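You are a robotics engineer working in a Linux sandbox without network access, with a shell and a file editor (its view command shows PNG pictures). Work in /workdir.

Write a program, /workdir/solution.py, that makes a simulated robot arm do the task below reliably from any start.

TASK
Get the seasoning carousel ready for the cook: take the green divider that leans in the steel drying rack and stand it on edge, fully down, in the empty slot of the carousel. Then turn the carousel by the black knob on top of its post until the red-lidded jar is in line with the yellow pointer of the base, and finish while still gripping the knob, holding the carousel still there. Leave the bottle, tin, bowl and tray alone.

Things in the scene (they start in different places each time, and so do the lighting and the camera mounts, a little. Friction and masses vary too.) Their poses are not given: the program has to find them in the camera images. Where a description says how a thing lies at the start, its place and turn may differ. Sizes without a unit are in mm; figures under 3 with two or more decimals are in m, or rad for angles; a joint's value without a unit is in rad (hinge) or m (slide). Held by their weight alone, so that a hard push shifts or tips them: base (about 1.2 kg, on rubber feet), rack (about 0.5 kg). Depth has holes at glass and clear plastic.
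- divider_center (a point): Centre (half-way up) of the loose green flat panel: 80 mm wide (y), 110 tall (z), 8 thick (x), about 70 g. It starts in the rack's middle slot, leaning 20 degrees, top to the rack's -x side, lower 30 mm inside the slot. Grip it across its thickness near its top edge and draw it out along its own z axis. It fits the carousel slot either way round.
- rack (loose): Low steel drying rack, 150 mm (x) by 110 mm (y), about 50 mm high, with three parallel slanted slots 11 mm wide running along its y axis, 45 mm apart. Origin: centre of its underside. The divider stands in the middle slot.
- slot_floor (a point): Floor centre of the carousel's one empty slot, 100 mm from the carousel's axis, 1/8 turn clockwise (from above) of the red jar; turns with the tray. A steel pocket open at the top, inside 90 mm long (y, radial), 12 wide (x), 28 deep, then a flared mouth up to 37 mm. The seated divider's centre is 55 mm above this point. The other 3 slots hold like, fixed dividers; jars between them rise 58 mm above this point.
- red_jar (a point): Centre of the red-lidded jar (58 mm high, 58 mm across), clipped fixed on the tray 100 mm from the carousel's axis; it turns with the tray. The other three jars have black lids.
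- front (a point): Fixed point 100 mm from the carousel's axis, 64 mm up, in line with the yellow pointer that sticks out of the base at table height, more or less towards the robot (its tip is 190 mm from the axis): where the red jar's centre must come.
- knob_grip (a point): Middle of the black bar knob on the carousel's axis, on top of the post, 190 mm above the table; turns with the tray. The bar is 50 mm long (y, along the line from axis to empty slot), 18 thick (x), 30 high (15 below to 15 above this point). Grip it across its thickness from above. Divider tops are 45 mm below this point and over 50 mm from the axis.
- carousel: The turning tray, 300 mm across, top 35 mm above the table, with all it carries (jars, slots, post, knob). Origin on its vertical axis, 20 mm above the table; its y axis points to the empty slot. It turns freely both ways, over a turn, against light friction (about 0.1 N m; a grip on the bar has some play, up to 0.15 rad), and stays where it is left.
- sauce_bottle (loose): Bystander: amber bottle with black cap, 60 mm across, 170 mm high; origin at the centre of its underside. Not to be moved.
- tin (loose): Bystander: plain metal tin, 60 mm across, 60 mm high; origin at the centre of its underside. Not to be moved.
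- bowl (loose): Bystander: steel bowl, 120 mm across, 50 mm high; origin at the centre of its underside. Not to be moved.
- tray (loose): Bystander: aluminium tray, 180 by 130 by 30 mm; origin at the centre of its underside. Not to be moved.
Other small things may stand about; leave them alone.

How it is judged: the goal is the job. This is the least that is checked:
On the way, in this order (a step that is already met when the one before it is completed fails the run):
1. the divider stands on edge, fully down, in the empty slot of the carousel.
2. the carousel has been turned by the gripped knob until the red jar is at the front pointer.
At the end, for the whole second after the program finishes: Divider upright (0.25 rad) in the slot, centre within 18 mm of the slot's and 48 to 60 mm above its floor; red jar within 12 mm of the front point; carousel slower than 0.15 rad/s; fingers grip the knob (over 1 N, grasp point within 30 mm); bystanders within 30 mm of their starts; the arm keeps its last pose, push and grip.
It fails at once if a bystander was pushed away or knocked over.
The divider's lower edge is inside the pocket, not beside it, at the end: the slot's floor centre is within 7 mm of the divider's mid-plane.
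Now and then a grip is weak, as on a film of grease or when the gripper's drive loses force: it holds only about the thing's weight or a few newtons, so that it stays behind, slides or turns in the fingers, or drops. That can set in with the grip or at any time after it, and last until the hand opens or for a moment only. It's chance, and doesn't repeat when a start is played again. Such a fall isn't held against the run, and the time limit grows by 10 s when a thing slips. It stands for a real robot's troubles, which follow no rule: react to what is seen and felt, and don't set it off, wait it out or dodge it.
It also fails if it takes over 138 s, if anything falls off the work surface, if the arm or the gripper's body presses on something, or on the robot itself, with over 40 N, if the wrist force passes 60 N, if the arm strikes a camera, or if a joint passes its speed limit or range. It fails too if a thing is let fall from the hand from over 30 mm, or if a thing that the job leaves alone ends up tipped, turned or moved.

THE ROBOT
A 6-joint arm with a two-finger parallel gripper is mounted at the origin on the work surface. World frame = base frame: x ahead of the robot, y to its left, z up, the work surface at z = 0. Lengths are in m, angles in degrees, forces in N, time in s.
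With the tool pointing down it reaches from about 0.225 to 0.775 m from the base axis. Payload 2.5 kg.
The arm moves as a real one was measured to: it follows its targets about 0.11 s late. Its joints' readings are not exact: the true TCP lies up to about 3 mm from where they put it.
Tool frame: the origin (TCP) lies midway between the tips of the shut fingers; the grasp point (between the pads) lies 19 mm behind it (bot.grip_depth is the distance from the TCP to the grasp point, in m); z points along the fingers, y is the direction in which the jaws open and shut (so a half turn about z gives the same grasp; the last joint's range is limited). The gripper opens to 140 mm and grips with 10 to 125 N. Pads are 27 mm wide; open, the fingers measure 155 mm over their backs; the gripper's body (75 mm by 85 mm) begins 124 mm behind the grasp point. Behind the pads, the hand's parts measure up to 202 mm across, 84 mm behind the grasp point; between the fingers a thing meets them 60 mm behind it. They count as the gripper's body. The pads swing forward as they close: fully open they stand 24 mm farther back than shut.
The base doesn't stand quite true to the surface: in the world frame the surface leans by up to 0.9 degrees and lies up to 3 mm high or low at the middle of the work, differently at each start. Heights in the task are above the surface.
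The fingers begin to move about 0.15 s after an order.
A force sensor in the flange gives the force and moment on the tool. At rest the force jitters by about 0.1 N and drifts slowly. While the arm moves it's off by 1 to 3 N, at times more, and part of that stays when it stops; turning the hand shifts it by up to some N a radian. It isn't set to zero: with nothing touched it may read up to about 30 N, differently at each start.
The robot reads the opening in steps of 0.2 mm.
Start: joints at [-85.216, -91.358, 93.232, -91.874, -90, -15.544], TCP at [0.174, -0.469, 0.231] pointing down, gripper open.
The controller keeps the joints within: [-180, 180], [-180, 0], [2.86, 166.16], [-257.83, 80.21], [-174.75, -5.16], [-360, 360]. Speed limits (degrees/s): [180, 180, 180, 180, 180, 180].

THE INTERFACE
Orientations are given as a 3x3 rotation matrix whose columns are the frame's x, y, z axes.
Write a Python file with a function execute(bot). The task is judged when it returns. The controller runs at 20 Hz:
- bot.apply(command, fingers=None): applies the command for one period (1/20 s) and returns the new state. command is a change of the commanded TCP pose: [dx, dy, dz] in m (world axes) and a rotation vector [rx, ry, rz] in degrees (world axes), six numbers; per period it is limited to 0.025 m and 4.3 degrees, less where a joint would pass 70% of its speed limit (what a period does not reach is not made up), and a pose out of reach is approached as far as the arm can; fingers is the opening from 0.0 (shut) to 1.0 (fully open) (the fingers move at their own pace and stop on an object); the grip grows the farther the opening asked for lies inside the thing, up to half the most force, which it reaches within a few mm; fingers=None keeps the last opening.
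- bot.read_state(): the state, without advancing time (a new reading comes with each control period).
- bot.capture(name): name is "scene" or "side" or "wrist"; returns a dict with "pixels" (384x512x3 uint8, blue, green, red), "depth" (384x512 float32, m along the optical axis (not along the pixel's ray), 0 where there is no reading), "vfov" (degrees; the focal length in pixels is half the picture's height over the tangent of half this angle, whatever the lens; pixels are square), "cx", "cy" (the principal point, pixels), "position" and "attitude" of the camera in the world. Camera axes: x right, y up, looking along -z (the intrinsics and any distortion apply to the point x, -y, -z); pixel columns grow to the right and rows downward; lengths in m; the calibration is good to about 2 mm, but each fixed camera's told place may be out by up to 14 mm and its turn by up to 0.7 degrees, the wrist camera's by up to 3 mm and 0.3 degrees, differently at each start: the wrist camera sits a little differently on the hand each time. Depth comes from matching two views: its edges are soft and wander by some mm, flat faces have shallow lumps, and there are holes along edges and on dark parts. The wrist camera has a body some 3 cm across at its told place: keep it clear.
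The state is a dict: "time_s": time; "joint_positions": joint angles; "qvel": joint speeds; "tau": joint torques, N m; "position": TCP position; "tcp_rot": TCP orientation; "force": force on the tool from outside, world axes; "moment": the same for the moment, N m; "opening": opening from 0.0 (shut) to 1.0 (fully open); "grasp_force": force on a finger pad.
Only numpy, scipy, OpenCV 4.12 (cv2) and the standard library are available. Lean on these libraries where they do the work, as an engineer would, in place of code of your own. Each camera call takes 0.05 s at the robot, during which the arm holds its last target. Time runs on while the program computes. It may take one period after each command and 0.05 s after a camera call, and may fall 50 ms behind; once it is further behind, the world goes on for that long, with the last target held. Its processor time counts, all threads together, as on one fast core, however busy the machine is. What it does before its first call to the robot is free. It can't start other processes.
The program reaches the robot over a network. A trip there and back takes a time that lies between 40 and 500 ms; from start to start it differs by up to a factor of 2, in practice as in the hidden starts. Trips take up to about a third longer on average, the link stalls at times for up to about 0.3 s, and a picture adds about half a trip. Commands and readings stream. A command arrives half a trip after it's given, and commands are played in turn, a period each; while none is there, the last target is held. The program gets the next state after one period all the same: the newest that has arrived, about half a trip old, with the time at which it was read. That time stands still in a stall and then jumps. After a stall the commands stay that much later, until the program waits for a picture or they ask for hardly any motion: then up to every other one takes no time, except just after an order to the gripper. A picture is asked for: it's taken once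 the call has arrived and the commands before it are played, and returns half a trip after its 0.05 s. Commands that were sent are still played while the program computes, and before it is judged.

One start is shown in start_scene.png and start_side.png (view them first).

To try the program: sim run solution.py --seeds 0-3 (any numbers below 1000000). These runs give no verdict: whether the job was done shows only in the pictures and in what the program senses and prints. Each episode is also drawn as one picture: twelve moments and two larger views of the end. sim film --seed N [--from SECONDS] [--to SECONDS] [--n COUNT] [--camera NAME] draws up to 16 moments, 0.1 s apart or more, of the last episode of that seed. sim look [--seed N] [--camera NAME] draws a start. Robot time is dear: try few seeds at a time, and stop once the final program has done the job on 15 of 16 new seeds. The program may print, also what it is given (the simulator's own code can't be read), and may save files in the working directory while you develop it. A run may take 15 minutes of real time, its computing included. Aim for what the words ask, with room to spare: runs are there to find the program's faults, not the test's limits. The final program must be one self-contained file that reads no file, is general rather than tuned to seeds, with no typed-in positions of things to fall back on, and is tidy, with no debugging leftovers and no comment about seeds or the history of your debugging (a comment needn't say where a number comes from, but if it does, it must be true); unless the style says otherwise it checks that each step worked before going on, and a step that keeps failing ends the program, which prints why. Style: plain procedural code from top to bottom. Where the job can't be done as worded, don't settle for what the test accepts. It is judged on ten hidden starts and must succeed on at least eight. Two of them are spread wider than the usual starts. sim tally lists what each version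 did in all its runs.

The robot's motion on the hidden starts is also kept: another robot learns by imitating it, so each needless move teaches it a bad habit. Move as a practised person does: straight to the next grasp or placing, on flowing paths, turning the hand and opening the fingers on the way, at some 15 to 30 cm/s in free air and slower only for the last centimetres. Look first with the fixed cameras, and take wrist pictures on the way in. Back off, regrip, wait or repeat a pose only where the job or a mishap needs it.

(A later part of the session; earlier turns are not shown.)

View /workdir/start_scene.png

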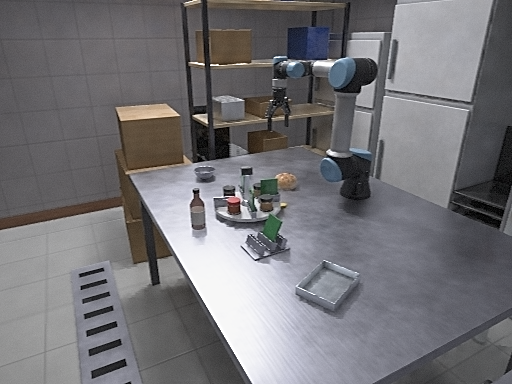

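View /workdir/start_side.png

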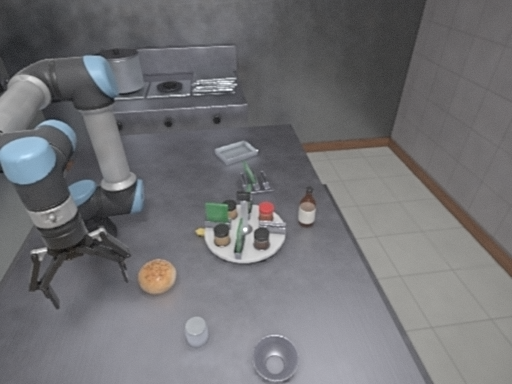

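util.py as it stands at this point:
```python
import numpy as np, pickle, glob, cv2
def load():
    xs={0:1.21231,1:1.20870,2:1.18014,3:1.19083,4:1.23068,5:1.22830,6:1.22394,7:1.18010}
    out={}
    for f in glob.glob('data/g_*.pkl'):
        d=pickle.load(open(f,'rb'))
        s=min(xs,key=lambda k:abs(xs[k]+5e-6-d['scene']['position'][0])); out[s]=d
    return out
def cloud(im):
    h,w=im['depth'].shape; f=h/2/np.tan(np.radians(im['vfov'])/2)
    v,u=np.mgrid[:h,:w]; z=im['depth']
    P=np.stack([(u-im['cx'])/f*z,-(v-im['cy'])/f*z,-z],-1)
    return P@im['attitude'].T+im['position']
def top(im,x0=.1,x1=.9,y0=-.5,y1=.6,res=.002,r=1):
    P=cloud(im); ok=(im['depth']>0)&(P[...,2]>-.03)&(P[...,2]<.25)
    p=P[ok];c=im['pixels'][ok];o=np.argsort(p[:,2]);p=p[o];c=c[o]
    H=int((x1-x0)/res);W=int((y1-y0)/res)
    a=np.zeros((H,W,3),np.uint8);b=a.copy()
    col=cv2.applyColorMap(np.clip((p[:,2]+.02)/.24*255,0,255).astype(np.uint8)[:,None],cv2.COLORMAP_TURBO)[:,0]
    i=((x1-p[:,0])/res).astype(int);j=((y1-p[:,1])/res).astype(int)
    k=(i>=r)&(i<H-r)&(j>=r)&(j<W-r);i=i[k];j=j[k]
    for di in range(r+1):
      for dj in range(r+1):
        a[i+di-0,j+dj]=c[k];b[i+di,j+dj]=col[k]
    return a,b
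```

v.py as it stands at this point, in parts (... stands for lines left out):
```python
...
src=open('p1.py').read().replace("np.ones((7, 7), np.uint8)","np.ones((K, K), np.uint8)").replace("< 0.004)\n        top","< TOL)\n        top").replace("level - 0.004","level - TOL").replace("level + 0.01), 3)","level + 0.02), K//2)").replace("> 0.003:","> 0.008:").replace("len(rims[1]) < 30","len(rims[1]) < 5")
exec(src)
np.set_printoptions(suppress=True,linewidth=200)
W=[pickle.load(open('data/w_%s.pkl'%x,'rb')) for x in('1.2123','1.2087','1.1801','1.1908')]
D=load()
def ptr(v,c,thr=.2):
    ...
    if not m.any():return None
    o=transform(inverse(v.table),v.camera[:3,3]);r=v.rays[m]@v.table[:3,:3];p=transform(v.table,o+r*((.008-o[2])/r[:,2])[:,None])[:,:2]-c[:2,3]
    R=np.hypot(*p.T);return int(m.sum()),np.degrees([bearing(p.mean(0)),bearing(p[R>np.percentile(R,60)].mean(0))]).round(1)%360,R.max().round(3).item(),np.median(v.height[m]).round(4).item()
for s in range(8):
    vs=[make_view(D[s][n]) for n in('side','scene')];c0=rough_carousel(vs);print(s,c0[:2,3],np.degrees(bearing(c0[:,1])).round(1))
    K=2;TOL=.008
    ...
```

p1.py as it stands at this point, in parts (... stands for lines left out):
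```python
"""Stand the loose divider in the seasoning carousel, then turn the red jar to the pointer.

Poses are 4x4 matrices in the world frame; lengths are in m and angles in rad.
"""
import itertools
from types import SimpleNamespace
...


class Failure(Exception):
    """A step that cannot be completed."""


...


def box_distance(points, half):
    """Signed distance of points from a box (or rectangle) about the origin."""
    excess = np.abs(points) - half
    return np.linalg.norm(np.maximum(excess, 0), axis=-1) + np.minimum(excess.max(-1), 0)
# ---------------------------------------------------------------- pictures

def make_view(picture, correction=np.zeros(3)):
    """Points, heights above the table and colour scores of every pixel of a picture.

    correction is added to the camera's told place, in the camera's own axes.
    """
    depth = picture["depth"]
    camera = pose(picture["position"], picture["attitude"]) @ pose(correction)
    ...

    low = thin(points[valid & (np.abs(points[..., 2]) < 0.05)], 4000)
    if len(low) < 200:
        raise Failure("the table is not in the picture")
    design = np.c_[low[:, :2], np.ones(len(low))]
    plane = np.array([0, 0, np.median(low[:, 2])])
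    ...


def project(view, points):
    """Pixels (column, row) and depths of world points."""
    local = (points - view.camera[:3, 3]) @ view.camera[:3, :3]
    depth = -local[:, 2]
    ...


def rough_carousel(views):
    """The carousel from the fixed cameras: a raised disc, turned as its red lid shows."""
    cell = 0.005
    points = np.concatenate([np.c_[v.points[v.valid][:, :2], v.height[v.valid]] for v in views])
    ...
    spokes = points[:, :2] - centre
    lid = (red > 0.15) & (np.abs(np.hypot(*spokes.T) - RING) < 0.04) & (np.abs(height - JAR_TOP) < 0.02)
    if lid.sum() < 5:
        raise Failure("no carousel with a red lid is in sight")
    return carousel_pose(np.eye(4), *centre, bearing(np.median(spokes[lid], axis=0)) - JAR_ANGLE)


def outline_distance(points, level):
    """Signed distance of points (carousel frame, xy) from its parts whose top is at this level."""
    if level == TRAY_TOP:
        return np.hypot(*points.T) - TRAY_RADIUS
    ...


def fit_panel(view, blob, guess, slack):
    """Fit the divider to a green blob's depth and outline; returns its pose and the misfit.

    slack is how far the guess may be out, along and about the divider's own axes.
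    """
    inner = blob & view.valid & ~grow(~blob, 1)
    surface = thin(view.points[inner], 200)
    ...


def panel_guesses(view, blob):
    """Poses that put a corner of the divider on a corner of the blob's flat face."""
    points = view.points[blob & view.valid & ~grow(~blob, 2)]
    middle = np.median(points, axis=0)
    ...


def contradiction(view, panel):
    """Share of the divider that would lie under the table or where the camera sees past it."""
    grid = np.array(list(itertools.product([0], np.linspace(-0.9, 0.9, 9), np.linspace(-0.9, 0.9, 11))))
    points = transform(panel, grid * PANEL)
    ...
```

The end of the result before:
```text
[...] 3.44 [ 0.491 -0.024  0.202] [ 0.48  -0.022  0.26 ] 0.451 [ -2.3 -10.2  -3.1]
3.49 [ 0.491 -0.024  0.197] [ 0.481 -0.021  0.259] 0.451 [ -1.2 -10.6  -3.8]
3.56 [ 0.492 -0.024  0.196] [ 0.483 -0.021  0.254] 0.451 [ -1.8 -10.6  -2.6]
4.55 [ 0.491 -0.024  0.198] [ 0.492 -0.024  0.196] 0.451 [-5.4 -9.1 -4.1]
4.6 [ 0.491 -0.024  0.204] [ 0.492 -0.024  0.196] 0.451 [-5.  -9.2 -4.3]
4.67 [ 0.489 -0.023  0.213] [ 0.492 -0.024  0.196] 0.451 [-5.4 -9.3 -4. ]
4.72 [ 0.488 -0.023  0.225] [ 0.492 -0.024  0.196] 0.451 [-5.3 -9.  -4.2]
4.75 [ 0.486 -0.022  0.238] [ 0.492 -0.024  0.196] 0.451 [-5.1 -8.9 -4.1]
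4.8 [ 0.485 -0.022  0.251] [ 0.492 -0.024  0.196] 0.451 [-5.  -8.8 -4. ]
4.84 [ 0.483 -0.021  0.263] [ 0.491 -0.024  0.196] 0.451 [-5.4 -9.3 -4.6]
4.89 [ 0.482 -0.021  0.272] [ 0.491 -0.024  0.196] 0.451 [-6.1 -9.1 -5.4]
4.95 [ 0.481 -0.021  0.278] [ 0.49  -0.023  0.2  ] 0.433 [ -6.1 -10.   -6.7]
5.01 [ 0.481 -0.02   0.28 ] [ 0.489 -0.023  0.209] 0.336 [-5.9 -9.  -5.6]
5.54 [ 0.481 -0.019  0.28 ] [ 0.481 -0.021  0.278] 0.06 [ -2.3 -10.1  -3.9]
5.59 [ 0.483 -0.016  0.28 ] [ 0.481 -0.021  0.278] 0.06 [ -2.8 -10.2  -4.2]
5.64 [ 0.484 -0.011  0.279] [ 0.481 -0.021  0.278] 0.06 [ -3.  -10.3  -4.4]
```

```bash
cd /workdir; cat > v2.py <<'E'
exec(open('v.py').read().split('for s in range')[0])
def axis(v,c0):
    # near rim of the tray and knob
    sp=v.points[...,:2]-c0[:2,3];r=np.linalg.norm(sp,axis=-1)
    k=v.valid&(r<.05)&(v.height>.185)&(v.height<.21);kn=np.median(v.points[k][:,:2],axis=0)
    rim=v.points[v.valid&(r<.19)&(r>.11)&(v.height>.015)&(v.height<.028)][:,:2]
    to=unit(v.camera[:2,3]-c0[:2,3]);rim=rim[(rim-c0[:2,3])@to>0]
    f=least_squares(lambda c:np.linalg.norm(rim-c,axis=1)-.15,c0[:2,3],loss='cauchy',f_scale=.003).x
    return kn,f,len(rim)
for s in range(8):
    vs=[make_view(D[s][n]) for n in('side','scene')];c0=rough_carousel(vs);print(s,c0[:2,3],[157,201,160.5,184.4,0,0,0,0][s])
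    for v in vs:
        kn,f,n=axis(v,c0);c1=rough_carousel([v]) if s!=7 else c0
        print('  ',kn.round(3),f.round(3),c1[:2,3],n,[ (lambda x:x and (x[0],x[1][0].item()))(ptr(v,pose((*c,0)))) for c in(kn,f,c1[:2,3])])
t=[]
for s in range(8):
  r=[]
  for n in('side','scene'):
    v=make_view(D[s][n]);c0=rough_carousel([make_view(D[s][n]) for n in('side','scene')]);x,y=project(v,c0[None,:3,3]+[-.17,0,0])[0][0].astype(int)
    r+=[D[s][n]['pixels'][y-25:y+25,x-25:x+25],cv2.applyColorMap(np.clip(v.yellow[y-25:y+25,x-25:x+25]/.5*255,0,255).astype(np.uint8),cv2.COLORMAP_JET)]
  t.append(np.vstack(r))
cv2.imwrite('pics/a.png',cv2.resize(np.hstack(t),None,fx=4,fy=4,interpolation=0))
E
python3 v2.py
```

View /workdir/pics/a.png

```text
0 [ 0.4975 -0.1525] 157
   [ 0.505 -0.165] [ 0.501 -0.153] [ 0.4975 -0.1525] 185 [None, None, None]
   [ 0.503 -0.168] [ 0.495 -0.176] [ 0.4875 -0.1925] 122 [(38, 156.6), (38, 153.3), (38, 147.1)]
1 [0.5575 0.2475] 201
   [0.556 0.239] [0.557 0.257] [0.5575 0.2525] 120 [(45, 198.1), (45, 203.9), (45, 202.5)]
   [0.562 0.243] [0.558 0.242] [0.5525 0.2275] 173 [None, None, None]
2 [ 0.5575 -0.0775] 160.5
   [ 0.558 -0.091] [ 0.56  -0.078] [ 0.5575 -0.0725] 172 [(5, 163.7), (5, 168.1), (5, 169.8)]
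   [ 0.545 -0.085] [ 0.535 -0.091] [ 0.5325 -0.0825] 106 [(14, 157.2), (14, 154.1), (14, 156.4)]
3 [0.5675 0.1075] 184.4
   [0.559 0.103] [0.571 0.112] [0.5675 0.1125] 130 [(32, 185.1), (32, 187.8), (32, 188.0)]
   [0.565 0.105] [0.562 0.095] [0.5575 0.0825] 164 [None, None, None]
4 [ 0.5475 -0.2325] 0
   [ 0.549 -0.243] [ 0.548 -0.232] [ 0.5475 -0.2275] 158 [(26, 160.0), (26, 163.3), (26, 164.7)]
   [ 0.552 -0.227] [ 0.542 -0.243] [ 0.5375 -0.2575] 126 [(5, 155.8), (5, 149.4), (5, 144.3)]
5 [0.5725 0.1575] 0
   [0.57  0.152] [0.569 0.169] [0.5675 0.1625] 128 [(2, 174.0), (2, 179.8), (2, 177.6)]
   [0.594 0.17 ] [0.588 0.152] [0.5775 0.1475] 167 [(7, 170.4), (7, 164.3), (7, 161.7)]
6 [ 0.5125 -0.2125] 0
   [ 0.51  -0.218] [ 0.512 -0.209] [ 0.5125 -0.2025] 200 [(47, 174.0), (47, 176.9), (47, 179.2)]
   [ 0.525 -0.225] [ 0.518 -0.234] [ 0.5225 -0.2275] 99 [(2, 164.0), (2, 160.4), (2, 162.9)]
7 [0.5825 0.1125] 0
   [0.587 0.104] [0.586 0.122] [0.5825 0.1125] 120 [(22, 166.6), (22, 172.4), (22, 168.9)]
   [0.587 0.113] [0.581 0.105] [0.5825 0.1125] 146 [(13, 165.5), (13, 162.2), (13, 164.8)]
```

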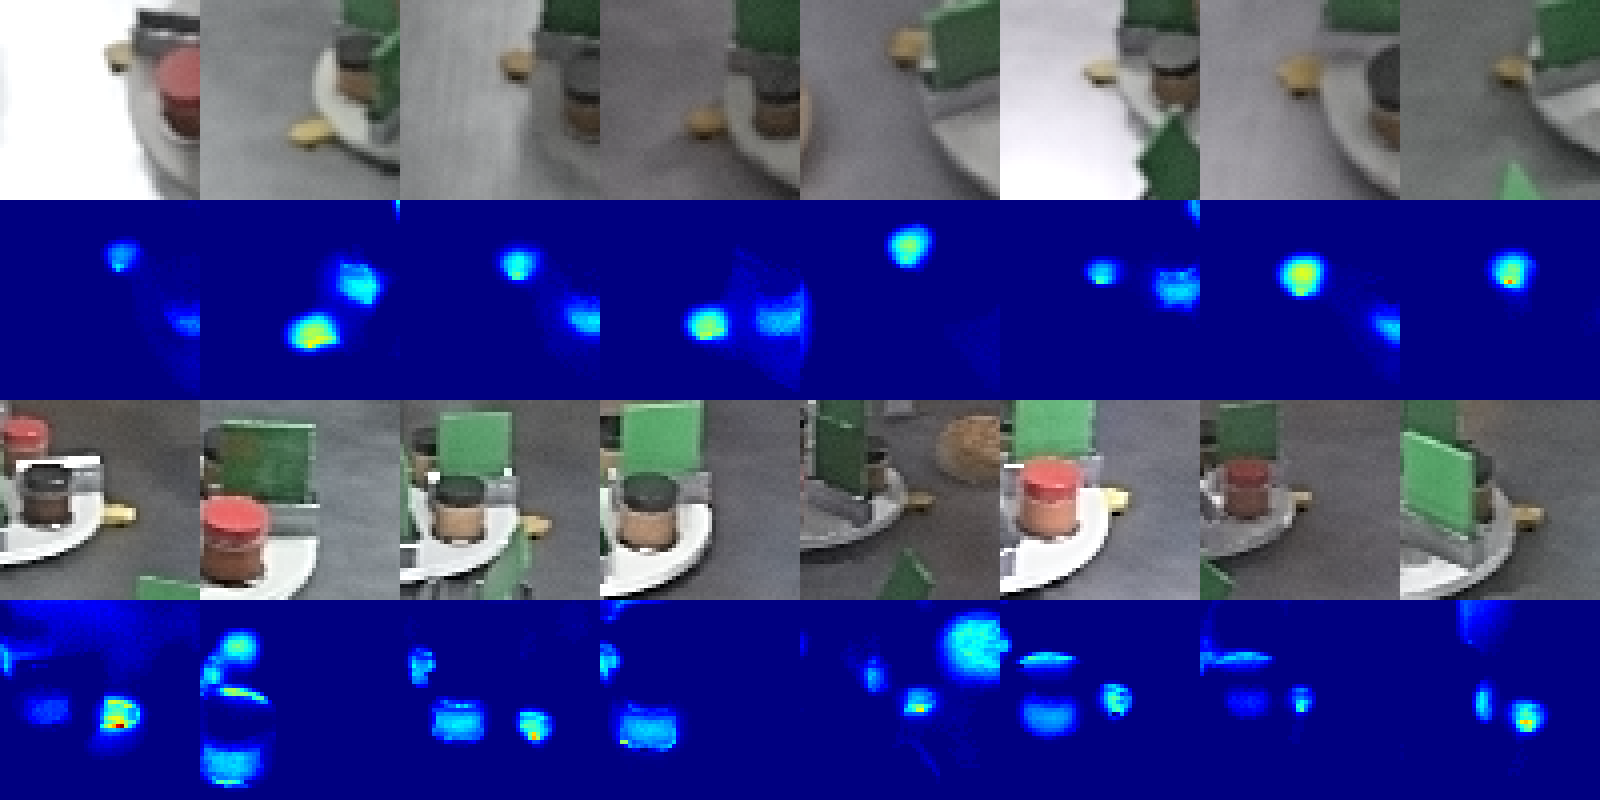

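```bash
cd /workdir; cat > solution.py <<'E'
"""Stand the loose divider in the seasoning carousel, then turn the red jar to the pointer.

Poses are 4x4 matrices in the world frame; lengths are in m and angles in rad.
"""
import itertools
from types import SimpleNamespace

import cv2
import numpy as np
from scipy.optimize import least_squares
from scipy.spatial.transform import Rotation

# The things. Heights are above the table.
PANEL = np.array([0.004, 0.040, 0.055])      # the divider's half sizes
RACK_LEAN, RACK_DEPTH = np.radians(20), 0.030
TRAY_RADIUS, TRAY_TOP = 0.150, 0.035
RING = 0.100                                 # the radius on which slots and jars stand
JAR_RADIUS, JAR_TOP = 0.029, 0.093
JAR_BEARING = np.radians(135)                # of the red jar, in the carousel's frame
SLOT_DEPTH, DIVIDER_TOP = 0.037, 0.145
KNOB_HALF, KNOB_TOP = np.array([0.009, 0.025]), 0.205
POINTER_TOP, POINTER_REACH = 0.012, 0.190
POINTER_TIP_AREA = 400e-6                    # of its top, over the outermost 25 mm
BOTTLE_TOP = 0.170

# The hand and the arm.
STROKE = 0.140
PAD_HALF_WIDTH = 0.0135
PAD_FRONT = 0.012                            # tool x at which the soft depth shows a pad's front
PINCH_DEPTH = 0.039                          # how far the fingertips reach over the divider's edge
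CLEARANCE = 0.050                            # the opening around the divider's thickness or the knob
SQUEEZE = 0.0012                             # how far inside the divider the fingers are sent
FIRM_GRIP = 6.0                              # N
TWIST_LIMIT = np.radians(325)                # of the hand's yaw from its bearing, for the last joint
HAND_LENGTH = 0.370                          # from the wrist's centre to the TCP

# The motion.
PERIOD = 0.05
FAST, NEAR, SLOW = 0.28, 0.16, 0.06          # m/s
TURN_RATE = np.radians(70)
BLEND = np.hanning(10)[1:-1] / np.hanning(10).sum()
ATTEMPTS = 5
ALIGNED = np.radians(2.5)

X, Y, Z = np.eye(3)
CORNERS = np.array(list(itertools.product((-1, 1), repeat=3))) * PANEL


class Failure(Exception):
    """A step that cannot be completed."""


# ---------------------------------------------------------------- geometry

def pose(position=(0, 0, 0), rotation=np.eye(3)):
    result = np.eye(4)
    result[:3, :3], result[:3, 3] = rotation, position
    return result


def turn(rotvec):
    return pose(rotation=Rotation.from_rotvec(rotvec).as_matrix())


def inverse(frame):
    return np.linalg.inv(frame)


def transform(frame, points):
    return points @ frame[:3, :3].T + frame[:3, 3]


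def shifted(frame, offset):
    return pose(offset) @ frame


def at_height(frame, height):
    return shifted(frame, Z * (height - frame[2, 3]))


def pointing_down(position, yaw):
    return pose(position) @ turn(Z * yaw) @ turn(X * np.pi)


def unit(vector):
    return vector / max(np.linalg.norm(vector), 1e-9)


def wrap(angle):
    return (angle + np.pi) % (2 * np.pi) - np.pi


def bearing(vector):
    return np.arctan2(vector[1], vector[0])


def angle_between(a, b):
    return Rotation.from_matrix(a[:3, :3].T @ b[:3, :3]).magnitude()


def tilt(tool):
    return np.arccos(np.clip(-tool[2, 2], -1, 1))


def box_distance(points, half):
    """Signed distance of points from a box (or rectangle) about the origin."""
    excess = np.abs(points) - half
    return np.linalg.norm(np.maximum(excess, 0), axis=-1) + np.minimum(excess.max(-1), 0)


def thin(items, count):
    return items[::len(items) // count + 1]


# ---------------------------------------------------------------- pictures

def make_view(picture, correction=np.zeros(3)):
    """Points, heights above the table and colour scores of every pixel of a picture.

    correction is added to the camera's told place, in the camera's own axes.
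    """
    depth = picture["depth"]
    camera = pose(picture["position"], picture["attitude"]) @ pose(correction)
    focal = depth.shape[0] / 2 / np.tan(np.radians(picture["vfov"]) / 2)
    row, col = np.indices(depth.shape, dtype=np.float32)
    rays = np.dstack([(col - picture["cx"]) / focal, (picture["cy"] - row) / focal, -np.ones_like(row)])
    rays = (rays.reshape(-1, 3) @ camera[:3, :3].T).reshape(rays.shape)
    points = camera[:3, 3] + rays * depth[..., None]
    valid = (depth > 0) & (points[..., 0] > 0.05) & (np.hypot(points[..., 0], points[..., 1]) < 0.95)

    low = thin(points[valid & (np.abs(points[..., 2]) < 0.05)], 4000)
    if len(low) < 200:
        raise Failure("the table is not in the picture")
    design = np.c_[low[:, :2], np.ones(len(low))]
    plane = np.array([0, 0, np.median(low[:, 2])])
    for band in (0.02, 0.01, 0.006, 0.004):
        near = np.abs(design @ plane - low[:, 2]) < band
        plane = np.linalg.lstsq(design[near], low[near, 2], rcond=None)[0]

    blue, green, red = cv2.split(picture["pixels"].astype(np.float32))
    return SimpleNamespace(
        camera=camera, focal=focal, centre=np.array([picture["cx"], picture["cy"]]),
        depth=depth, rays=rays, points=points, valid=valid,
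        table=pose((0, 0, plane[2])) @ turn([plane[1], -plane[0], 0]),
        height=points[..., 2] - points[..., :2] @ plane[:2] - plane[2],
        green=(green - np.maximum(red, blue)) / (green + 20),
        red=np.minimum(red - green, red - 2 * green + blue) / (red + 20),
        yellow=(np.minimum(red, green) - blue) / (green + 20))


def project(view, points):
    """Pixels (column, row) and depths of world points."""
    local = (points - view.camera[:3, 3]) @ view.camera[:3, :3]
    depth = -local[:, 2]
    return view.centre + view.focal * local[:, :2] * [1, -1] / depth[:, None], depth


def grow(mask, pixels):
    return cv2.dilate(mask.astype(np.uint8), np.ones((2 * pixels + 1,) * 2, np.uint8)) > 0


def without_specks(mask, size):
    return cv2.morphologyEx(mask.astype(np.uint8), cv2.MORPH_OPEN, np.ones((size, size), np.uint8)) > 0


def largest_blob(mask):
    if not mask.any():
        return mask
    _, labels, stats, _ = cv2.connectedComponentsWithStats(mask.astype(np.uint8))
    return labels == 1 + stats[1:, cv2.CC_STAT_AREA].argmax()


def hand_offset(view, tool):
    """Where the wrist camera sees the middle of the fully open pads, in the tool frame.

    It is zero for a camera that sits as told.
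    """
    points = transform(inverse(tool), view.points[view.depth > 0])
    points = points[(points[:, 2] > -0.060) & (points[:, 2] < -0.035) & (np.abs(points[:, 0]) < 0.03)]
    pads = []
    for side in (-1, 1):
        pad = points[np.abs(points[:, 1] - side * STROKE / 2) < 0.015]
        face = pad[np.abs(pad[:, 0]) < 0.007, 1]
        if len(face) < 20:
            return np.zeros(3)
        front = pad[(side * (pad[:, 1] - np.median(face)) > 0.002) & (pad[:, 0] > 0), 0]
        pads.append([np.median(front) - PAD_FRONT if len(front) > 20 else 0, np.median(face), 0])
    return np.clip(np.mean(pads, axis=0), -0.005, 0.005)


# ---------------------------------------------------------------- seeing the carousel
# Its frame stands on the table, with z along the axis and y towards the empty slot.

def carousel_pose(table, x, y, yaw):
    return table @ pose((x, y, 0)) @ turn(Z * yaw)


def rough_axis(view, near):
    """The carousel's axis in one fixed camera, from the top of the knob."""
    knob = (view.valid & (np.abs(view.height - KNOB_TOP + 0.007) < 0.013)
            & (np.linalg.norm(view.points[..., :2] - near, axis=-1) < 0.05))
    return np.median(view.points[knob][:, :2], axis=0) if knob.sum() >= 5 else near


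def rough_carousel(views):
    """The carousel from the fixed cameras: a raised disc, turned as its red lid shows."""
    cell = 0.005
    points = np.concatenate([v.points[v.valid][:, :2] for v in views])
    height = np.concatenate([v.height[v.valid] for v in views])
    red = np.concatenate([v.red[v.valid] for v in views])
    cells = ((points + [0, 1]) / cell).astype(int)
    raised, bare = np.zeros((2, 200, 400), np.float32)
    raised[tuple(cells[(height > 0.02) & (height < DIVIDER_TOP)].T)] = 1
    bare[tuple(cells[height < 0.01].T)] = 1
    disc = cv2.getStructuringElement(cv2.MORPH_ELLIPSE, (round(2 * TRAY_RADIUS / cell) + 1,) * 2)
    score = cv2.filter2D(raised - bare, -1, disc.astype(np.float32))
    centre = (np.array(np.unravel_index(score.argmax(), score.shape)) + 0.5) * cell - [0, 1]
    centre = np.mean([rough_axis(view, centre) for view in views], axis=0)

    spokes = points - centre
    lid = (red > 0.12) & (np.abs(np.hypot(*spokes.T) - RING) < 0.04) & (np.abs(height - JAR_TOP) < 0.02)
    if lid.sum() < 5:
        raise Failure("no carousel with a red lid is in sight")
    return carousel_pose(np.eye(4), *centre, bearing(np.median(spokes[lid], axis=0)) - JAR_BEARING)


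def outline_distance(points, level):
    """Signed distance of points (carousel frame, xy) from its parts whose top is at this level."""
    if level == TRAY_TOP:
        return np.hypot(*points.T) - TRAY_RADIUS
    if level == JAR_TOP:
        return np.hypot(*(np.abs(points) - RING / np.sqrt(2)).T) - JAR_RADIUS
    return box_distance(points, KNOB_HALF)


def fit_carousel(view, guess):
    """The carousel in a wrist picture, from the rims of its tray, lids and knob; None if not seen."""
    levels = (TRAY_TOP, JAR_TOP, KNOB_TOP)
    to_table = inverse(view.table)
    start = to_table @ guess
    nearby = view.valid & (np.linalg.norm(view.points[..., :2] - guess[:2, 3], axis=-1) < 0.19)
    tops, rims = [], []
    for level in levels:
        top = without_specks(nearby & (np.abs(view.height - level) < 0.004) & (view.green < 0.06), 7)
        rim = (top & grow(view.valid & (view.height < level - 0.004), 1)
               & ~grow(view.valid & (view.height > level + 0.01), 3))
        tops.append(top)
        rims.append(transform(to_table, thin(view.points[rim], 300))[:, :2])
    if len(rims[0]) < 30 or len(rims[1]) < 30:
        return None

    # The lids repeat every quarter turn: take the quarter that their colours agree with best.
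    spokes = transform(to_table, view.points[tops[1]])[:, :2] - start[:2, 3]
    bearings = bearing(spokes.T)
    is_red = view.red[tops[1]] > 0.12
    expected = bearing(start[:, 0])
    yaws = (np.angle(np.exp(4j * bearings).sum()) + np.pi) / 4 + np.arange(4) * np.pi / 2
    yaw = min(yaws, key=lambda option: 0.02 * abs(wrap(option - expected))
              + np.mean(is_red != (np.abs(wrap(bearings - option - JAR_BEARING)) < np.pi / 4)))

    def residuals(params):
        """params: x, y, yaw, and the margin by which soft depth shrinks every rim."""
        rotation = turn(Z * params[2])[:2, :2]
        return params[3] + np.concatenate([outline_distance((rim - params[:2]) @ rotation, level)
                                           for rim, level in zip(rims, levels)])

    params = np.array([start[0, 3], start[1, 3], yaw, 0.002])
    for scale in (0.01, 0.002):
        params = least_squares(residuals, params, loss="cauchy", f_scale=scale,
                               x_scale=[1, 1, 10, 1], max_nfev=25).x
    if np.median(np.abs(residuals(params))) > 0.003:
        return None
    return carousel_pose(view.table, *params[:3])


def pointer_spokes(view, axis):
    """Level vectors from the axis to the yellow pointer's pixels, and the area that each covers."""
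    spokes = view.points[..., :2] - axis
    radius = np.linalg.norm(spokes, axis=-1)
    beside = (view.valid & (view.height < 0.025) & (np.abs(radius - POINTER_REACH + 0.015) < 0.035)
              & (spokes @ unit(-axis) > 0.3 * radius))
    blob = largest_blob(beside & (view.yellow > max(0.1, 0.45 * view.yellow[beside].max(initial=0))))
    normal, rays = view.table[:3, 2], view.rays[blob]
    depth = (POINTER_TOP - (view.camera[:3, 3] - view.table[:3, 3]) @ normal) / (rays @ normal)
    spokes = view.camera[:2, 3] + rays[:, :2] * depth[:, None] - axis
    return spokes, (depth / view.focal) ** 2 / np.abs(rays @ normal)


def rough_pointer(views, carousel):
    """The pointer's bearing from the fixed cameras, or that of the robot if they don't see it."""
    spokes = np.concatenate([pointer_spokes(v, rough_axis(v, carousel[:2, 3]))[0] for v in views])
    return bearing(spokes.mean(0) if len(spokes) else -carousel[:2, 3])


def update_carousel(scene, view):
    """Take the carousel, and the pointer if it shows better than before, from a wrist picture."""
    carousel = fit_carousel(view, scene.carousel)
    if carousel is None:
        return False
    scene.carousel = carousel
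    spokes, areas = pointer_spokes(view, carousel[:2, 3])
    tip = np.linalg.norm(spokes, axis=1) > POINTER_REACH - 0.025
    seen = min(areas[tip].sum() / POINTER_TIP_AREA, 0.9)
    if seen >= scene.pointer_seen:
        scene.pointer, scene.pointer_seen = bearing(spokes[tip].mean(0)), seen
    return True


def turn_needed(scene):
    return wrap(scene.pointer - bearing(scene.carousel[:, 0]) - JAR_BEARING)


def seat(carousel):
    """The pose of the divider when it stands fully down in the empty slot."""
    return carousel @ pose((0, RING, TRAY_TOP + PANEL[2]))


def is_seated(view, carousel):
    """Whether a green top edge runs along the slot, at the height of the other dividers."""
    points = transform(inverse(seat(carousel)), view.points[view.valid & (view.green > 0.06)])
    above = points[(np.abs(points[:, :2]) < [0.022, PANEL[1] + 0.01]).all(1) & (points[:, 2] > 0.03)]
    return len(above) >= 40 and abs(np.percentile(above[:, 2], 85) - PANEL[2]) < 0.005


# ---------------------------------------------------------------- seeing the divider

def loose_green(view, carousel, margin):
    """Green pixels on or over the table that lie farther than margin from the fixed dividers."""
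    mask = view.valid & (view.green > 0.07) & (view.height > -0.01) & (view.height < 0.35)
    points = view.points[mask]
    fixed = [inverse(seat(carousel @ turn(Z * quarter * np.pi / 2))) for quarter in (1, 2, 3)]
    mask[mask] = np.min([box_distance(transform(f, points), PANEL) for f in fixed], axis=0) > margin
    return mask


def rough_panel(views, carousel):
    """The divider's place and face normal, from the fixed camera that sees most of it."""
    candidates = []
    for view in views:
        mask = loose_green(view, carousel, 0.035) & (view.height < DIVIDER_TOP + 0.04)
        candidates.append(view.points[largest_blob(mask & (view.green > 0.1))])
    points = max(candidates, key=len)
    if len(points) < 12:
        raise Failure("the loose divider is not in sight")
    centre = np.median(points, axis=0)
    points = points[np.argsort(np.linalg.norm(points - centre, axis=1))[:len(points) * 9 // 10]]
    normal = np.linalg.svd(points - points.mean(0), full_matrices=False)[2][2]
    return centre, normal * np.sign(normal[2])


def with_soft_edge(view, core):
    """A green blob out to where its colour has faded by half; depth is unsure on that edge."""
    return grow(core, 3) & (view.green > 0.5 * np.median(view.green[core]))


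def fit_panel(view, blob, guess, slack):
    """Fit the divider to a green blob's depth and outline; returns its pose and the misfit.

    slack is how far the guess may be out, along and about the divider's own axes.
    """
    surface = thin(view.points[blob & view.valid & ~grow(~blob, 1)], 200)
    contours = cv2.findContours(blob.astype(np.uint8), cv2.RETR_EXTERNAL, cv2.CHAIN_APPROX_NONE)[0]
    outline = thin(np.concatenate(contours)[:, 0].astype(float), 200)

    def placed(params):
        return guess @ pose(params[:3]) @ turn(params[3:])

    def residuals(params):
        panel = placed(params)
        pixels = project(view, transform(panel, CORNERS))[0]
        hull = pixels[cv2.convexHull(pixels.astype(np.float32), returnPoints=False)[:, 0]]
        sides = np.roll(hull, -1, axis=0) - hull
        normals = sides[:, ::-1] * [1, -1] / (np.linalg.norm(sides, axis=1)[:, None] + 1e-9)
        outside = (outline @ normals.T - (hull * normals).sum(1)).max(1)
        off_surface = box_distance(transform(inverse(panel), surface), PANEL) / 0.0015
        # An outline inside the model's may be that of something in front, so it counts for less.
        return np.r_[np.where(outside > 0, np.arcsinh(outside), np.tanh(outside)),
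                     np.arcsinh(off_surface), params / slack]

    fit = least_squares(residuals, np.zeros(6), x_scale=[1, 1, 1, 20, 20, 20], max_nfev=25, ftol=1e-4)
    return placed(fit.x), np.sqrt(np.mean(fit.fun ** 2))


def panel_guesses(view, core):
    """Poses that put a corner of the divider on a corner of the blob's flat face."""
    points = view.points[core]
    for _ in range(3):
        middle = points.mean(0)
        axes = np.linalg.svd(points - middle, full_matrices=False)[2]
        off_plane = np.abs((points - middle) @ axes[2])
        points = points[off_plane < max(0.002, 3 * np.median(off_plane))]
    normal = axes[2] * np.sign(axes[2] @ (view.camera[:3, 3] - middle))
    flat = ((points - middle) @ axes[:2].T).astype(np.float32)
    corners = cv2.boxPoints(cv2.minAreaRect(flat)) @ axes[:2] + middle - normal * PANEL[0]
    for index, way in itertools.product(range(4), (-1, 1)):
        up = unit(corners[(index + way) % 4] - corners[index])
        side = unit(corners[(index - way) % 4] - corners[index])
        centre = corners[index] + side * (PANEL[1] - 0.002) + up * (PANEL[2] - 0.002)
        yield pose(centre, np.c_[normal, np.cross(up, normal), up])


def contradiction(view, panel):
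    """Share of the divider that would lie under the table or where the camera sees past it."""
    steps = np.linspace(-0.9, 0.9, 10)
    points = transform(panel, np.array(list(itertools.product([0], steps, steps))) * PANEL)
    pixels, depth = project(view, points)
    col, row = np.clip(np.round(pixels), 0, np.array(view.depth.shape[::-1]) - 1).astype(int).T
    seen_past = (view.depth[row, col] > depth + 0.002) & (view.green[row, col] < 0.04)
    return np.mean(seen_past | (transform(inverse(view.table), points)[:, 2] < 0))


def find_panel(view, carousel, near, radius):
    """The loose divider's pose in a wrist picture and its misfit; None if it is not seen."""
    mask = loose_green(view, carousel, 0.012)
    mask &= np.linalg.norm(view.points[..., :2] - near[:2], axis=-1) < radius
    core = largest_blob(without_specks(mask, 3))
    if core.sum() < 150:
        return None
    blob = with_soft_edge(view, core)
    guesses = sorted(panel_guesses(view, core), key=lambda guess: contradiction(view, guess))
    fits = [fit_panel(view, blob, guess, np.repeat([0.02, 0.3], 3)) for guess in guesses[:4]]
    panel, misfit = min(((p, m + 3 * contradiction(view, p)) for p, m in fits), key=lambda fit: fit[1])
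    return (panel if panel[2, 2] > 0 else panel @ turn(X * np.pi)), misfit


def find_held_panel(view, held):
    """The divider's pose in the tool frame, which is held unless it has slipped; None if it is gone."""
    expected = view.tool @ held
    mask = view.valid & (view.green > 0.06)
    local = transform(inverse(expected), view.points[mask])
    mask[mask] = box_distance(local, PANEL + [0.003, 0.045, 0.04]) < 0.003
    core = largest_blob(without_specks(mask, 3))
    if core.sum() < 40:
        return None
    blob = with_soft_edge(view, core)
    pinched = abs(held[1, 0]) > 0.5
    slack = [0.001, 0.01, 0.01, 0.1, 0.002, 0.002] if pinched else [0.005, 0.001, 0.01, 0.002, 0.2, 0.002]
    panel, misfit = fit_panel(view, blob, expected, np.array(slack))
    if misfit > 0.9:
        for slide, swing in itertools.product((0.01, 0.025), (-0.4, 0, 0.4)):
            guess = view.tool @ pose(-Z * 0.019) @ turn(Y * swing) @ pose(Z * (0.019 + slide)) @ held
            panel, misfit = min((panel, misfit), fit_panel(view, blob, guess, np.array(slack)),
                                key=lambda fit: fit[1])
    moved = np.linalg.norm(transform(panel, CORNERS) - transform(expected, CORNERS), axis=1).max()
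    return inverse(view.tool) @ panel if moved > 0.004 else held


# ---------------------------------------------------------------- moving
# Paths run through six coordinates: x, y, z, two of tilt (a rotation vector) and the yaw.

def coordinates(tool, near_yaw):
    swing = unit(np.cross(-Z, tool[:3, 2])) * tilt(tool)
    yaw = bearing((turn(-swing) @ tool)[:, 0])
    return np.r_[tool[:3, 3], swing[:2], near_yaw + wrap(yaw - near_yaw)]


def tool_pose(point):
    return pose(point[:3]) @ turn([point[3], point[4], 0]) @ pointing_down((0, 0, 0), point[5])


def twist(point):
    return point[5] - bearing(point)


def step(arm, point, opening=None):
    change = tool_pose(point)[:3, :3] @ tool_pose(arm.target)[:3, :3].T
    command = np.r_[point[:3] - arm.target[:3], Rotation.from_matrix(change).as_rotvec(degrees=True)]
    arm.state = arm.bot.apply(command, None if opening is None else opening / STROKE)
    arm.target = point


def move(arm, legs, opening=None, stop=None):
    """Flow through legs of (tool pose, speed), rounding the corners; False if stop() cut it short."""
    points, times = [arm.target], [0.0]
    for tool, speed in legs:
        point = coordinates(tool, points[-1][5])
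        change = point - points[-1]
        times.append(times[-1] + max(np.linalg.norm(change[:3]) / speed,
                                     np.linalg.norm(change[3:]) / TURN_RATE,
                                     abs(twist(point) - twist(points[-1])) / (1.4 * TURN_RATE), 1e-3))
        points.append(point)
    ticks = np.linspace(0, times[-1], int(np.ceil(times[-1] / PERIOD)) + 1)
    path = np.array([np.interp(ticks, times, column) for column in np.array(points).T]).T
    strides = np.diff(path, axis=0)
    while len(strides):
        smooth = np.array([np.convolve(column, BLEND) for column in strides.T]).T
        for stride in smooth:
            step(arm, arm.target + stride, opening)
            if stop is not None and stop():
                for share in (0.6, 0.25):
                    step(arm, arm.target + share * stride)
                return False
        break
    return True


def gap(arm):
    return arm.state["opening"] * STROKE


def holds(arm, width):
    return abs(gap(arm) - width) < 0.003 and arm.state["grasp_force"] > FIRM_GRIP


def grip(arm, width, squeeze):
    """Close on a thing of this width; whether the grip is firm."""
    for _ in range(32):
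        step(arm, arm.target, max(width - squeeze, 0))
        if holds(arm, width):
            return True
    return False


def let_go(arm, opening):
    """Order the fingers open and stay until they have left the thing."""
    for _ in range(5):
        step(arm, arm.target, opening)


def look(arm):
    """A wrist picture, with the tool's pose at the moment it was taken."""
    view = make_view(arm.bot.capture("wrist"), arm.camera_correction)
    view.tool = view.camera @ inverse(arm.camera_mount)
    arm.state = arm.bot.read_state()
    return view


def start_arm(bot):
    """The arm's record, with the wrist camera's place checked against the open fingers."""
    state = bot.read_state()
    tool = pose(state["position"], state["tcp_rot"])
    view = make_view(bot.capture("wrist"))
    mount = inverse(tool) @ view.camera
    correction = -mount[:3, :3].T @ hand_offset(view, tool)
    return SimpleNamespace(bot=bot, state=state, target=coordinates(tool, bearing(tool[:, 3])),
                           camera_mount=mount @ pose(correction), camera_correction=correction)


# ---------------------------------------------------------------- choosing a grip

def hand_hits(arm, tool, opening, points):
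    """How many of the points lie in the hand, its camera or the wrist."""
    local = transform(inverse(tool), points)
    across, along, back = np.abs(local[:, 0]), np.abs(local[:, 1]), -local[:, 2]
    half = opening / 2
    inner = np.where(back < 0.075, half - 0.002, -1)
    outer = np.interp(back, [0.04, 0.07, 0.11, 0.15], [half + 0.011, half + 0.03, 0.07 + half / 2, 0.055])
    thick = np.interp(back, [0.05, 0.06, 0.13, 0.14], [0.015, 0.022, 0.022, 0.05])
    hand = (back > 0) & (along > inner) & (along < outer) & (across < thick)
    camera = np.linalg.norm(local - arm.camera_mount[:3, 3], axis=1) < 0.035
    return np.count_nonzero(hand | camera)


def within_reach(tool):
    wrist = tool[:3, 3] - HAND_LENGTH * tool[:3, 2]
    return np.hypot(*wrist[:2]) > 0.25 and np.linalg.norm(wrist - Z * 0.26) < 0.84


def grip_options():
    """Grips as (tool pose in the divider's frame, width), all with the hand on its +z side.

    The pads pinch its thickness at the top edge or a corner, or span its width.
    """
    for pitch, roll in itertools.product(np.radians([0, -20, 20, -40, 40, -50, 50]), (0, np.pi)):
        lean = np.sin(pitch)
        pinch = pose((0, -0.035 * lean, PANEL[2] - 0.02)) @ turn(X * pitch) @ pose(-Z * (PINCH_DEPTH - 0.02))
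        yield pinch @ pointing_down((0, 0, 0), np.pi / 2 + roll), 2 * PANEL[0]
        if abs(pitch) > 0.5:
            # A corner of each pad stops just short of the far face, on which the divider may lie.
            tip = np.sign(pitch) * (PAD_HALF_WIDTH * np.cos(pitch) - PANEL[0] + 0.0015)
            yield pose((tip, 0, 0.022)) @ turn(Y * pitch) @ pointing_down((0, 0, 0), roll), 2 * PANEL[1]


def open_width(width):
    return max(CLEARANCE, width + 0.024)


def carousel_points(carousel):
    """Points on the parts of the carousel that the hand could meet."""
    parts = [np.array(list(itertools.product((-0.012, 0.012), (-0.025, 0, 0.025), (0.175, KNOB_TOP)))),
             np.array(list(itertools.product((-0.012, 0.012), (-0.012, 0.012), np.arange(0.05, 0.18, 0.02))))]
    edge = np.array(list(itertools.product((-1, 1), np.linspace(-1, 1, 9), (0.5, 1)))) * PANEL
    for quarter in (1, 2, 3):
        parts.append(transform(seat(turn(Z * quarter * np.pi / 2)), edge))
    return transform(carousel, np.concatenate(parts))


def choose_placing(arm, scene, held, width, start):
    """The cheaper way round to stand the held divider in the slot, as (cost, half turn or none)."""
    options = []
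    for way in (turn(Z * 0), turn(Z * np.pi)):
        tool = seat(scene.carousel) @ way @ inverse(held)
        point = coordinates(tool, start[5])
        cost = abs(point[5] - start[5])
        cost += 3 * (abs(twist(point) + turn_needed(scene)) > TWIST_LIMIT)
        cost += 20 * (abs(twist(point)) > TWIST_LIMIT or not within_reach(shifted(tool, Z * 0.15)))
        cost += 10 * (hand_hits(arm, tool, width + 0.01, carousel_points(scene.carousel)) > 0)
        # With the camera on the post's side, the hand hides a pointer that lies beyond the slot.
        beyond_slot = abs(wrap(scene.pointer - bearing(scene.carousel[:, 1]))) < np.radians(20)
        cost += 4 * (beyond_slot and scene.pointer_seen < 0.8 and tool[:3, 0] @ scene.carousel[:3, 1] < -0.5)
        options.append((cost, way))
    return min(options, key=lambda option: option[0])


def choose_grip(arm, scene, view, panel):
    """The clear grip with the least tilting and turning: (tool pose, divider in the tool, width)."""
    steady = cv2.morphologyEx(view.depth, cv2.MORPH_GRADIENT, np.ones((3, 3), np.uint8)) < 0.012
    own = transform(inverse(view.tool), view.points[view.valid])[:, 2] < 0.01
    points = view.points[view.valid][~own & steady[view.valid] & (view.height[view.valid] > 0.005)]
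    points = points[np.linalg.norm(points - panel[:3, 3], axis=1) < 0.3]
    points = thin(points[box_distance(transform(inverse(panel), points), PANEL) > 0.005], 5000)

    options = []
    for (local, width), end in itertools.product(grip_options(), (turn(X * 0), turn(X * np.pi))):
        tool = panel @ end @ local
        point = coordinates(tool, arm.target[5])
        if tilt(tool) > np.radians(62) or abs(twist(point)) > TWIST_LIMIT or not within_reach(tool):
            continue
        cost = 2 * tilt(tool) + 3 * tilt(local) + 0.5 * abs(point[5] - arm.target[5])
        cost += 0.2 * choose_placing(arm, scene, inverse(local), width, point)[0]
        cost += 2 * max(0, -tool[2, 0])
        options.append((cost, tool, inverse(local), width))
    best = None
    for cost, tool, held, width in sorted(options, key=lambda option: option[0]):
        if best is not None and cost > best[0]:
            break
        hits = sum(hand_hits(arm, tool @ pose(-Z * back), open_width(width), points) for back in (0, 0.03))
        if best is None or cost + 0.3 * hits < best[0]:
            best = (cost + 0.3 * hits, tool, held, width, hits)
    if best is None or best[4] > 60:
        raise Failure("there is no room to grip the divider where it lies")
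    return best[1:4]


def centred_in_rack(panel, table):
    """The pose the divider takes when it is lined up with the rack's slot, in which it has play."""
    lean = np.arccos(np.clip(panel[:3, 2] @ table[:3, 2], -1, 1))
    if not (RACK_LEAN < lean < RACK_LEAN + np.radians(9) and abs(panel[2, 1]) < 0.08):
        return panel
    pivot = pose(Z * (RACK_DEPTH / 2 - PANEL[2]))
    return panel @ pivot @ turn(Y * np.sign(panel[2, 0]) * (lean - RACK_LEAN)) @ inverse(pivot)


# ---------------------------------------------------------------- the steps

def look_at_panel(arm, scene, place, yaw, radius):
    """Bring the camera over the divider and find it; returns the picture and the divider's pose."""
    for _ in range(3):
        over = pointing_down((place[0], place[1], KNOB_TOP + 0.035), yaw) @ pose(-X * 0.025)
        here = tool_pose(arm.target)
        legs = [(over, FAST)]
        if here[2, 3] < KNOB_TOP:
            back = here @ pose(-Z * 0.05)
            legs[:0] = [(back, NEAR), (at_height(back, max(back[2, 3], KNOB_TOP + 0.02)), FAST)]
        move(arm, legs, max(CLEARANCE, gap(arm) if here[2, 3] < KNOB_TOP else 0))
        view = look(arm)
        if np.linalg.norm(place[:2] - scene.carousel[:2, 3]) < TRAY_RADIUS + 0.03:
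            update_carousel(scene, view)
        found = find_panel(view, scene.carousel, place, radius)
        if found is None:
            place = rough_panel([make_view(arm.bot.capture(n)) for n in ("side", "scene")], scene.carousel)[0]
            continue
        panel, misfit = found
        if misfit < 1.1 and np.linalg.norm(panel[:2, 3] - place[:2]) < 0.07:
            return view, panel
        place = panel[:3, 3]
        if misfit >= 1.1:
            yaw -= np.sign(twist(arm.target)) * np.radians(40)
    raise Failure("the divider cannot be made out in the wrist picture")


def pick(arm, scene, view, panel):
    """Grip the divider; returns its pose in the tool frame and the grip's width, or None."""
    tool, held, width = choose_grip(arm, scene, view, centred_in_rack(panel, view.table))
    move(arm, [(tool @ pose(-Z * 0.065), FAST), (tool @ pose(-Z * 0.012), NEAR), (tool, SLOW)],
         open_width(width))
    for _ in range(2):
        if grip(arm, width, SQUEEZE):
            return held, width
        let_go(arm, open_width(width))
    return None


def carry(arm, scene, held, width, way):
    """Draw the divider out and bring it upright over the slot; False if it left the fingers."""
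    here = tool_pose(arm.target)
    panel = here @ held
    out = shifted(here, 0.055 * (panel[:3, 2] if panel[2, 2] > 0.8 else Z))
    axis, slot = scene.carousel[:2, 3], seat(scene.carousel)
    route = np.linspace(out[:2, 3], slot[:2, 3], 30)
    over_knob = np.linalg.norm(route - axis, axis=1).min() < 0.085
    lift = (KNOB_TOP + 0.025 if over_knob else BOTTLE_TOP + 0.015) - TRAY_TOP
    hover = shifted(slot @ way @ inverse(held), Z * lift)

    first = coordinates(out, arm.target[5])
    last = coordinates(hover, first[5])
    room = np.clip(np.linalg.norm(route[0] - axis) - TRAY_RADIUS - 0.06, 0, 0.06)
    via = first + (last - first) * min(0.3, room / max(np.linalg.norm(last[:2] - first[:2]), 0.01))
    via[2] = max(last[2], first[2])
    return move(arm, [(out, NEAR), (tool_pose(via), FAST), (hover, FAST)],
                stop=lambda: is_empty(arm, width))


def is_empty(arm, width):
    return gap(arm) < width - 0.6 * SQUEEZE and arm.state["grasp_force"] < 0.5


def insert(arm, scene, held, width, way):
    """Lower the divider into the slot; False if the fingers lost it or it kept jamming."""
    hover = tool_pose(arm.target)
    for _ in range(3):
        view = look(arm)
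        if not update_carousel(scene, view):
            raise Failure("the carousel cannot be made out from above the slot")
        held = find_held_panel(view, held)
        if held is None or is_empty(arm, width):
            return False
        seated = seat(scene.carousel) @ way @ inverse(held)
        up = scene.carousel[:3, 2]
        rest = arm.state["force"].copy()
        done = move(arm, [(shifted(seated, up * 0.075), FAST), (shifted(seated, up * (SLOT_DEPTH + 0.005)), NEAR),
                          (shifted(seated, up * 0.001), SLOW)],
                    stop=lambda: (arm.state["force"] - rest) @ up > 10)
        if done or arm.state["position"][2] - seated[2, 3] < 0.01:
            return True
        move(arm, [(shifted(tool_pose(arm.target), up * 0.04), NEAR), (hover, FAST)])
    raise Failure("the divider keeps jamming on its way into the slot")


def knob_pose(arm, carousel):
    """The grip across the knob that needs the least turning, with the fingertips clear of the post."""
    options = [carousel @ pointing_down((0, 0, KNOB_TOP - 0.027), yaw) for yaw in (np.pi / 2, -np.pi / 2)]
    return min(options, key=lambda tool: abs(coordinates(tool, arm.target[5])[5] - arm.target[5]))


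def go_to_knob(arm, scene, width):
    """Leave the divider and bring the open fingers around the knob."""
    let_go(arm, CLEARANCE if width < CLEARANCE else width + 0.01)
    here, knob = tool_pose(arm.target), knob_pose(arm, scene.carousel)
    if angle_between(here, knob) < np.radians(10):
        rise = shifted(here, (knob[:3, 3] - here[:3, 3]) * [0.15, 0.15, 0.8])
        move(arm, [(rise, NEAR), (knob, NEAR)])
    else:
        back = here @ pose(-Z * 0.05)
        move(arm, [(back, NEAR), (at_height(back, KNOB_TOP + 0.02), FAST),
                   (at_height(knob, KNOB_TOP + 0.03), FAST), (knob, NEAR)])


def seat_divider(arm, scene, place, normal):
    """Fetch the divider and stand it in the slot; ends with the open fingers around the knob."""
    yaw = min((bearing(normal) + side * np.pi / 2 for side in (-1, 1)),
              key=lambda option: abs(wrap(option - arm.target[5])))
    place, radius = place - 0.03 * unit(normal * [1, 1, 0]), 0.13
    for _ in range(ATTEMPTS):
        view, panel = look_at_panel(arm, scene, place, yaw, radius)
        place, radius = panel[:3, 3], 0.3
        gripped = pick(arm, scene, view, panel)
        if gripped is None:
            print("the grip on the divider did not take")
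        else:
            held, width = gripped
            way = choose_placing(arm, scene, held, width, arm.target)[1]
            if carry(arm, scene, held, width, way) and insert(arm, scene, held, width, way):
                go_to_knob(arm, scene, width)
                view = look(arm)
                if update_carousel(scene, view) and is_seated(view, scene.carousel):
                    return
                print("the divider is not down in the slot")
                place = seat(scene.carousel)[:3, 3]
            else:
                print("the divider slipped out of the fingers")
                place = arm.state["position"]
        yaw = arm.target[5]
    raise Failure("the divider could not be stood in the slot")


def turn_carousel(arm, scene):
    """Grip the knob and turn until the red jar is at the pointer; ends gripping the knob."""
    width = 2 * KNOB_HALF[0]
    for _ in range(ATTEMPTS):
        move(arm, [(knob_pose(arm, scene.carousel), NEAR)], CLEARANCE - 0.02)
        firm = grip(arm, width, width)
        for _ in range(4 if firm else 0):
            angle = turn_needed(scene)
            if abs(twist(arm.target) + angle) > TWIST_LIMIT + 0.2:
                angle -= np.sign(angle) * 2 * np.pi
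            start, carousel = tool_pose(arm.target), scene.carousel
            move(arm, [(carousel @ turn(Z * part) @ inverse(carousel) @ start, FAST)
                       for part in np.linspace(0, angle, 9)[1:]], stop=lambda: not holds(arm, width))
            view = look(arm)
            scene.carousel = carousel @ turn(Z * wrap(bearing(view.tool[:, 0]) - bearing(start[:, 0])))
            if not update_carousel(scene, view):
                raise Failure("the carousel cannot be made out from above the knob")
            if not holds(arm, width):
                break
            if abs(turn_needed(scene)) < ALIGNED:
                return
        print("the grip on the knob did not hold")
        let_go(arm, CLEARANCE + 0.02)
        update_carousel(scene, look(arm))
    raise Failure("the carousel could not be turned to the pointer")


def execute(bot):
    try:
        views = [make_view(bot.capture(name)) for name in ("side", "scene")]
        carousel = rough_carousel(views)
        scene = SimpleNamespace(carousel=carousel, pointer=rough_pointer(views, carousel), pointer_seen=0.5)
        place, normal = rough_panel(views, carousel)
        arm = start_arm(bot)
        seat_divider(arm, scene, place, normal)
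        turn_carousel(arm, scene)
        print(f"done: the red jar is {np.degrees(turn_needed(scene)):+.1f} degrees from the pointer")
    except Failure as reason:
        print("stopped:", reason)
E
cat > tail.py <<'E'

# ---- development recorder
import pickle as _pk, traceback as _tb
_execute=execute
class _Rec:
    def __init__(s,b): s.b=b;s.log=[];s.pics=[];s.grip_depth=b.grip_depth;s.f=None
    def apply(s,c,f=None):
        st=s.b.apply(c,f);s.f=s.f if f is None else f;s.log.append((np.array(c),s.f,st));return st
    def read_state(s): return s.b.read_state()
    def capture(s,n):
        p=s.b.capture(n);s.pics.append((n,p,s.b.read_state()));return p
_B=[]
def _t(): return '%5.1f'%_B[0].read_state()['time_s']
def _wrap(name,fmt):
    f=globals()[name]
    def g(*a,**k):
        r=f(*a,**k);print(_t(),name,fmt(a,r));return r
    globals()[name]=g
_r=lambda x,k=1e3:(np.array(x)*k).round(1).tolist()
_wrap('update_carousel',lambda a,r:(r,_r(a[0].carousel[:3,3]),'yaw',_r(bearing(a[0].carousel[:,1]),57.3),'ptr',_r(a[0].pointer,57.3),round(float(a[0].pointer_seen),2),'need',_r(turn_needed(a[0]),57.3)))
_wrap('rough_pointer',lambda a,r:(_r(r,57.3),_r(a[1][:2,3]),_r(bearing(a[1][:,1]),57.3)))
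_wrap('find_panel',lambda a,r:r and (_r(r[0][:3,3]),'lean',_r(np.arccos(r[0][2,2]),57.3),'misfit',round(float(r[1]),2),'from',_r(a[2])))
_wrap('find_held_panel',lambda a,r:None if r is None else 'same' if r is a[1] else (_r((inverse(a[1])@r)[:3,3]),_r(Rotation.from_matrix((inverse(a[1])@r)[:3,:3]).as_rotvec(),57.3)))
_wrap('choose_grip',lambda a,r:(_r(r[0][:3,3]),_r(tilt(r[0]),57.3),float(r[2])))
_wrap('grip',lambda a,r:(r,_r(gap(a[0])),round(a[0].state['grasp_force'],1)))
_wrap('is_seated',lambda a,r:bool(r))
def execute(bot):
    b=_Rec(bot);_B.append(b)
    try:_execute(b)
    except Exception:print(_tb.format_exc())
    finally:
        tag='%.4f_%.4f'%tuple(b.pics[0][1]['position'][:2]);print(_t(),'end',tag,_r(b.read_state()['joint_positions'],1),b.read_state()['grasp_force'])
        _pk.dump((b.log,b.pics),open('data/r_%s.pkl'%tag,'wb'))
E
cat > v.py <<'E'
from util import *
from solution import *
D=load()
for s in range(8):
    vs=[make_view(D[s][n]) for n in('side','scene')];c=rough_carousel(vs);p,n=rough_panel(vs,c);print(s,c[:2,3],np.degrees([bearing(c[:,1]),rough_pointer(vs,c),bearing(n)]).round(1),p)
W=[pickle.load(open('data/w_%s.pkl'%x,'rb')) for x in('1.2123','1.2087','1.1801','1.1908')]
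for d in W:
    c=rough_carousel([make_view(d[n]) for n in('side','scene')])
    for n in 'CE':
        v=make_view(d[n]);c=fit_carousel(v,c);sp,a=pointer_spokes(v,c[:2,3]);t=np.linalg.norm(sp,axis=1)>.165;print(c[:2,3],a[t].sum()*1e6,np.degrees(bearing(sp[t].sum(0))),is_seated(v,c),is_seated(v,c@turn(Z*np.pi)))
    print(find_panel(make_view(d['A']),c,d['c'][2][1],.13)[1])
E
python3 v.py
```

```text
0 [ 0.50385174 -0.16623047] [162.3 155.7  41.4] [0.51845238 0.26722538 0.08535625]
1 [0.55684489 0.24300009] [  53.9 -161.5  -20.1] [ 0.53984678 -0.03592652  0.07158296]
2 [ 0.55123729 -0.08796564] [-16.8 159.5 -46.3] [0.5565168  0.16929848 0.08678211]
3 [0.56183643 0.10437495] [ -20.3 -174.   -14.7] [ 0.52792376 -0.22756514  0.0589775 ]
4 [ 0.55039631 -0.23476433] [ 12.9 159.5 -18.8] [0.61297326 0.17391306 0.0927347 ]
5 [0.58223352 0.16080954] [ 75.3 171.2 -31.4] [ 0.47817878 -0.06407919  0.09054988]
6 [ 0.51757121 -0.22123964] [ 79.2 173.3  -0.7] [0.66145519 0.13194747 0.08483635]
7 [0.58705882 0.1089272 ] [-71.6 166.3 -11.5] [ 0.4356479  -0.16303446  0.0705344 ]
[ 0.5065673  -0.16167877] 355.02538508518177 156.7445749138152 False True
[ 0.50685672 -0.16233632] 288.0612471916898 156.9302443124207 False True
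0.647058246292929
[0.55846234 0.24896045] 576.5486026438895 -159.11906604138434 False True
[0.55758864 0.24940951] 566.7307436673043 -158.84721528256995 False True
0.6204712885897288
[ 0.549074   -0.09421609] 22.51986124745992 156.43169159253205 False True
[ 0.54915355 -0.09342613] 514.973863549903 160.797608308985 False True
0.5982528675029898
[0.55944192 0.0999428 ] 0.0 0.0 False False
[0.55971986 0.10047299] 589.4628074041141 -175.4311186103641 False True
0.6168610910565798
```

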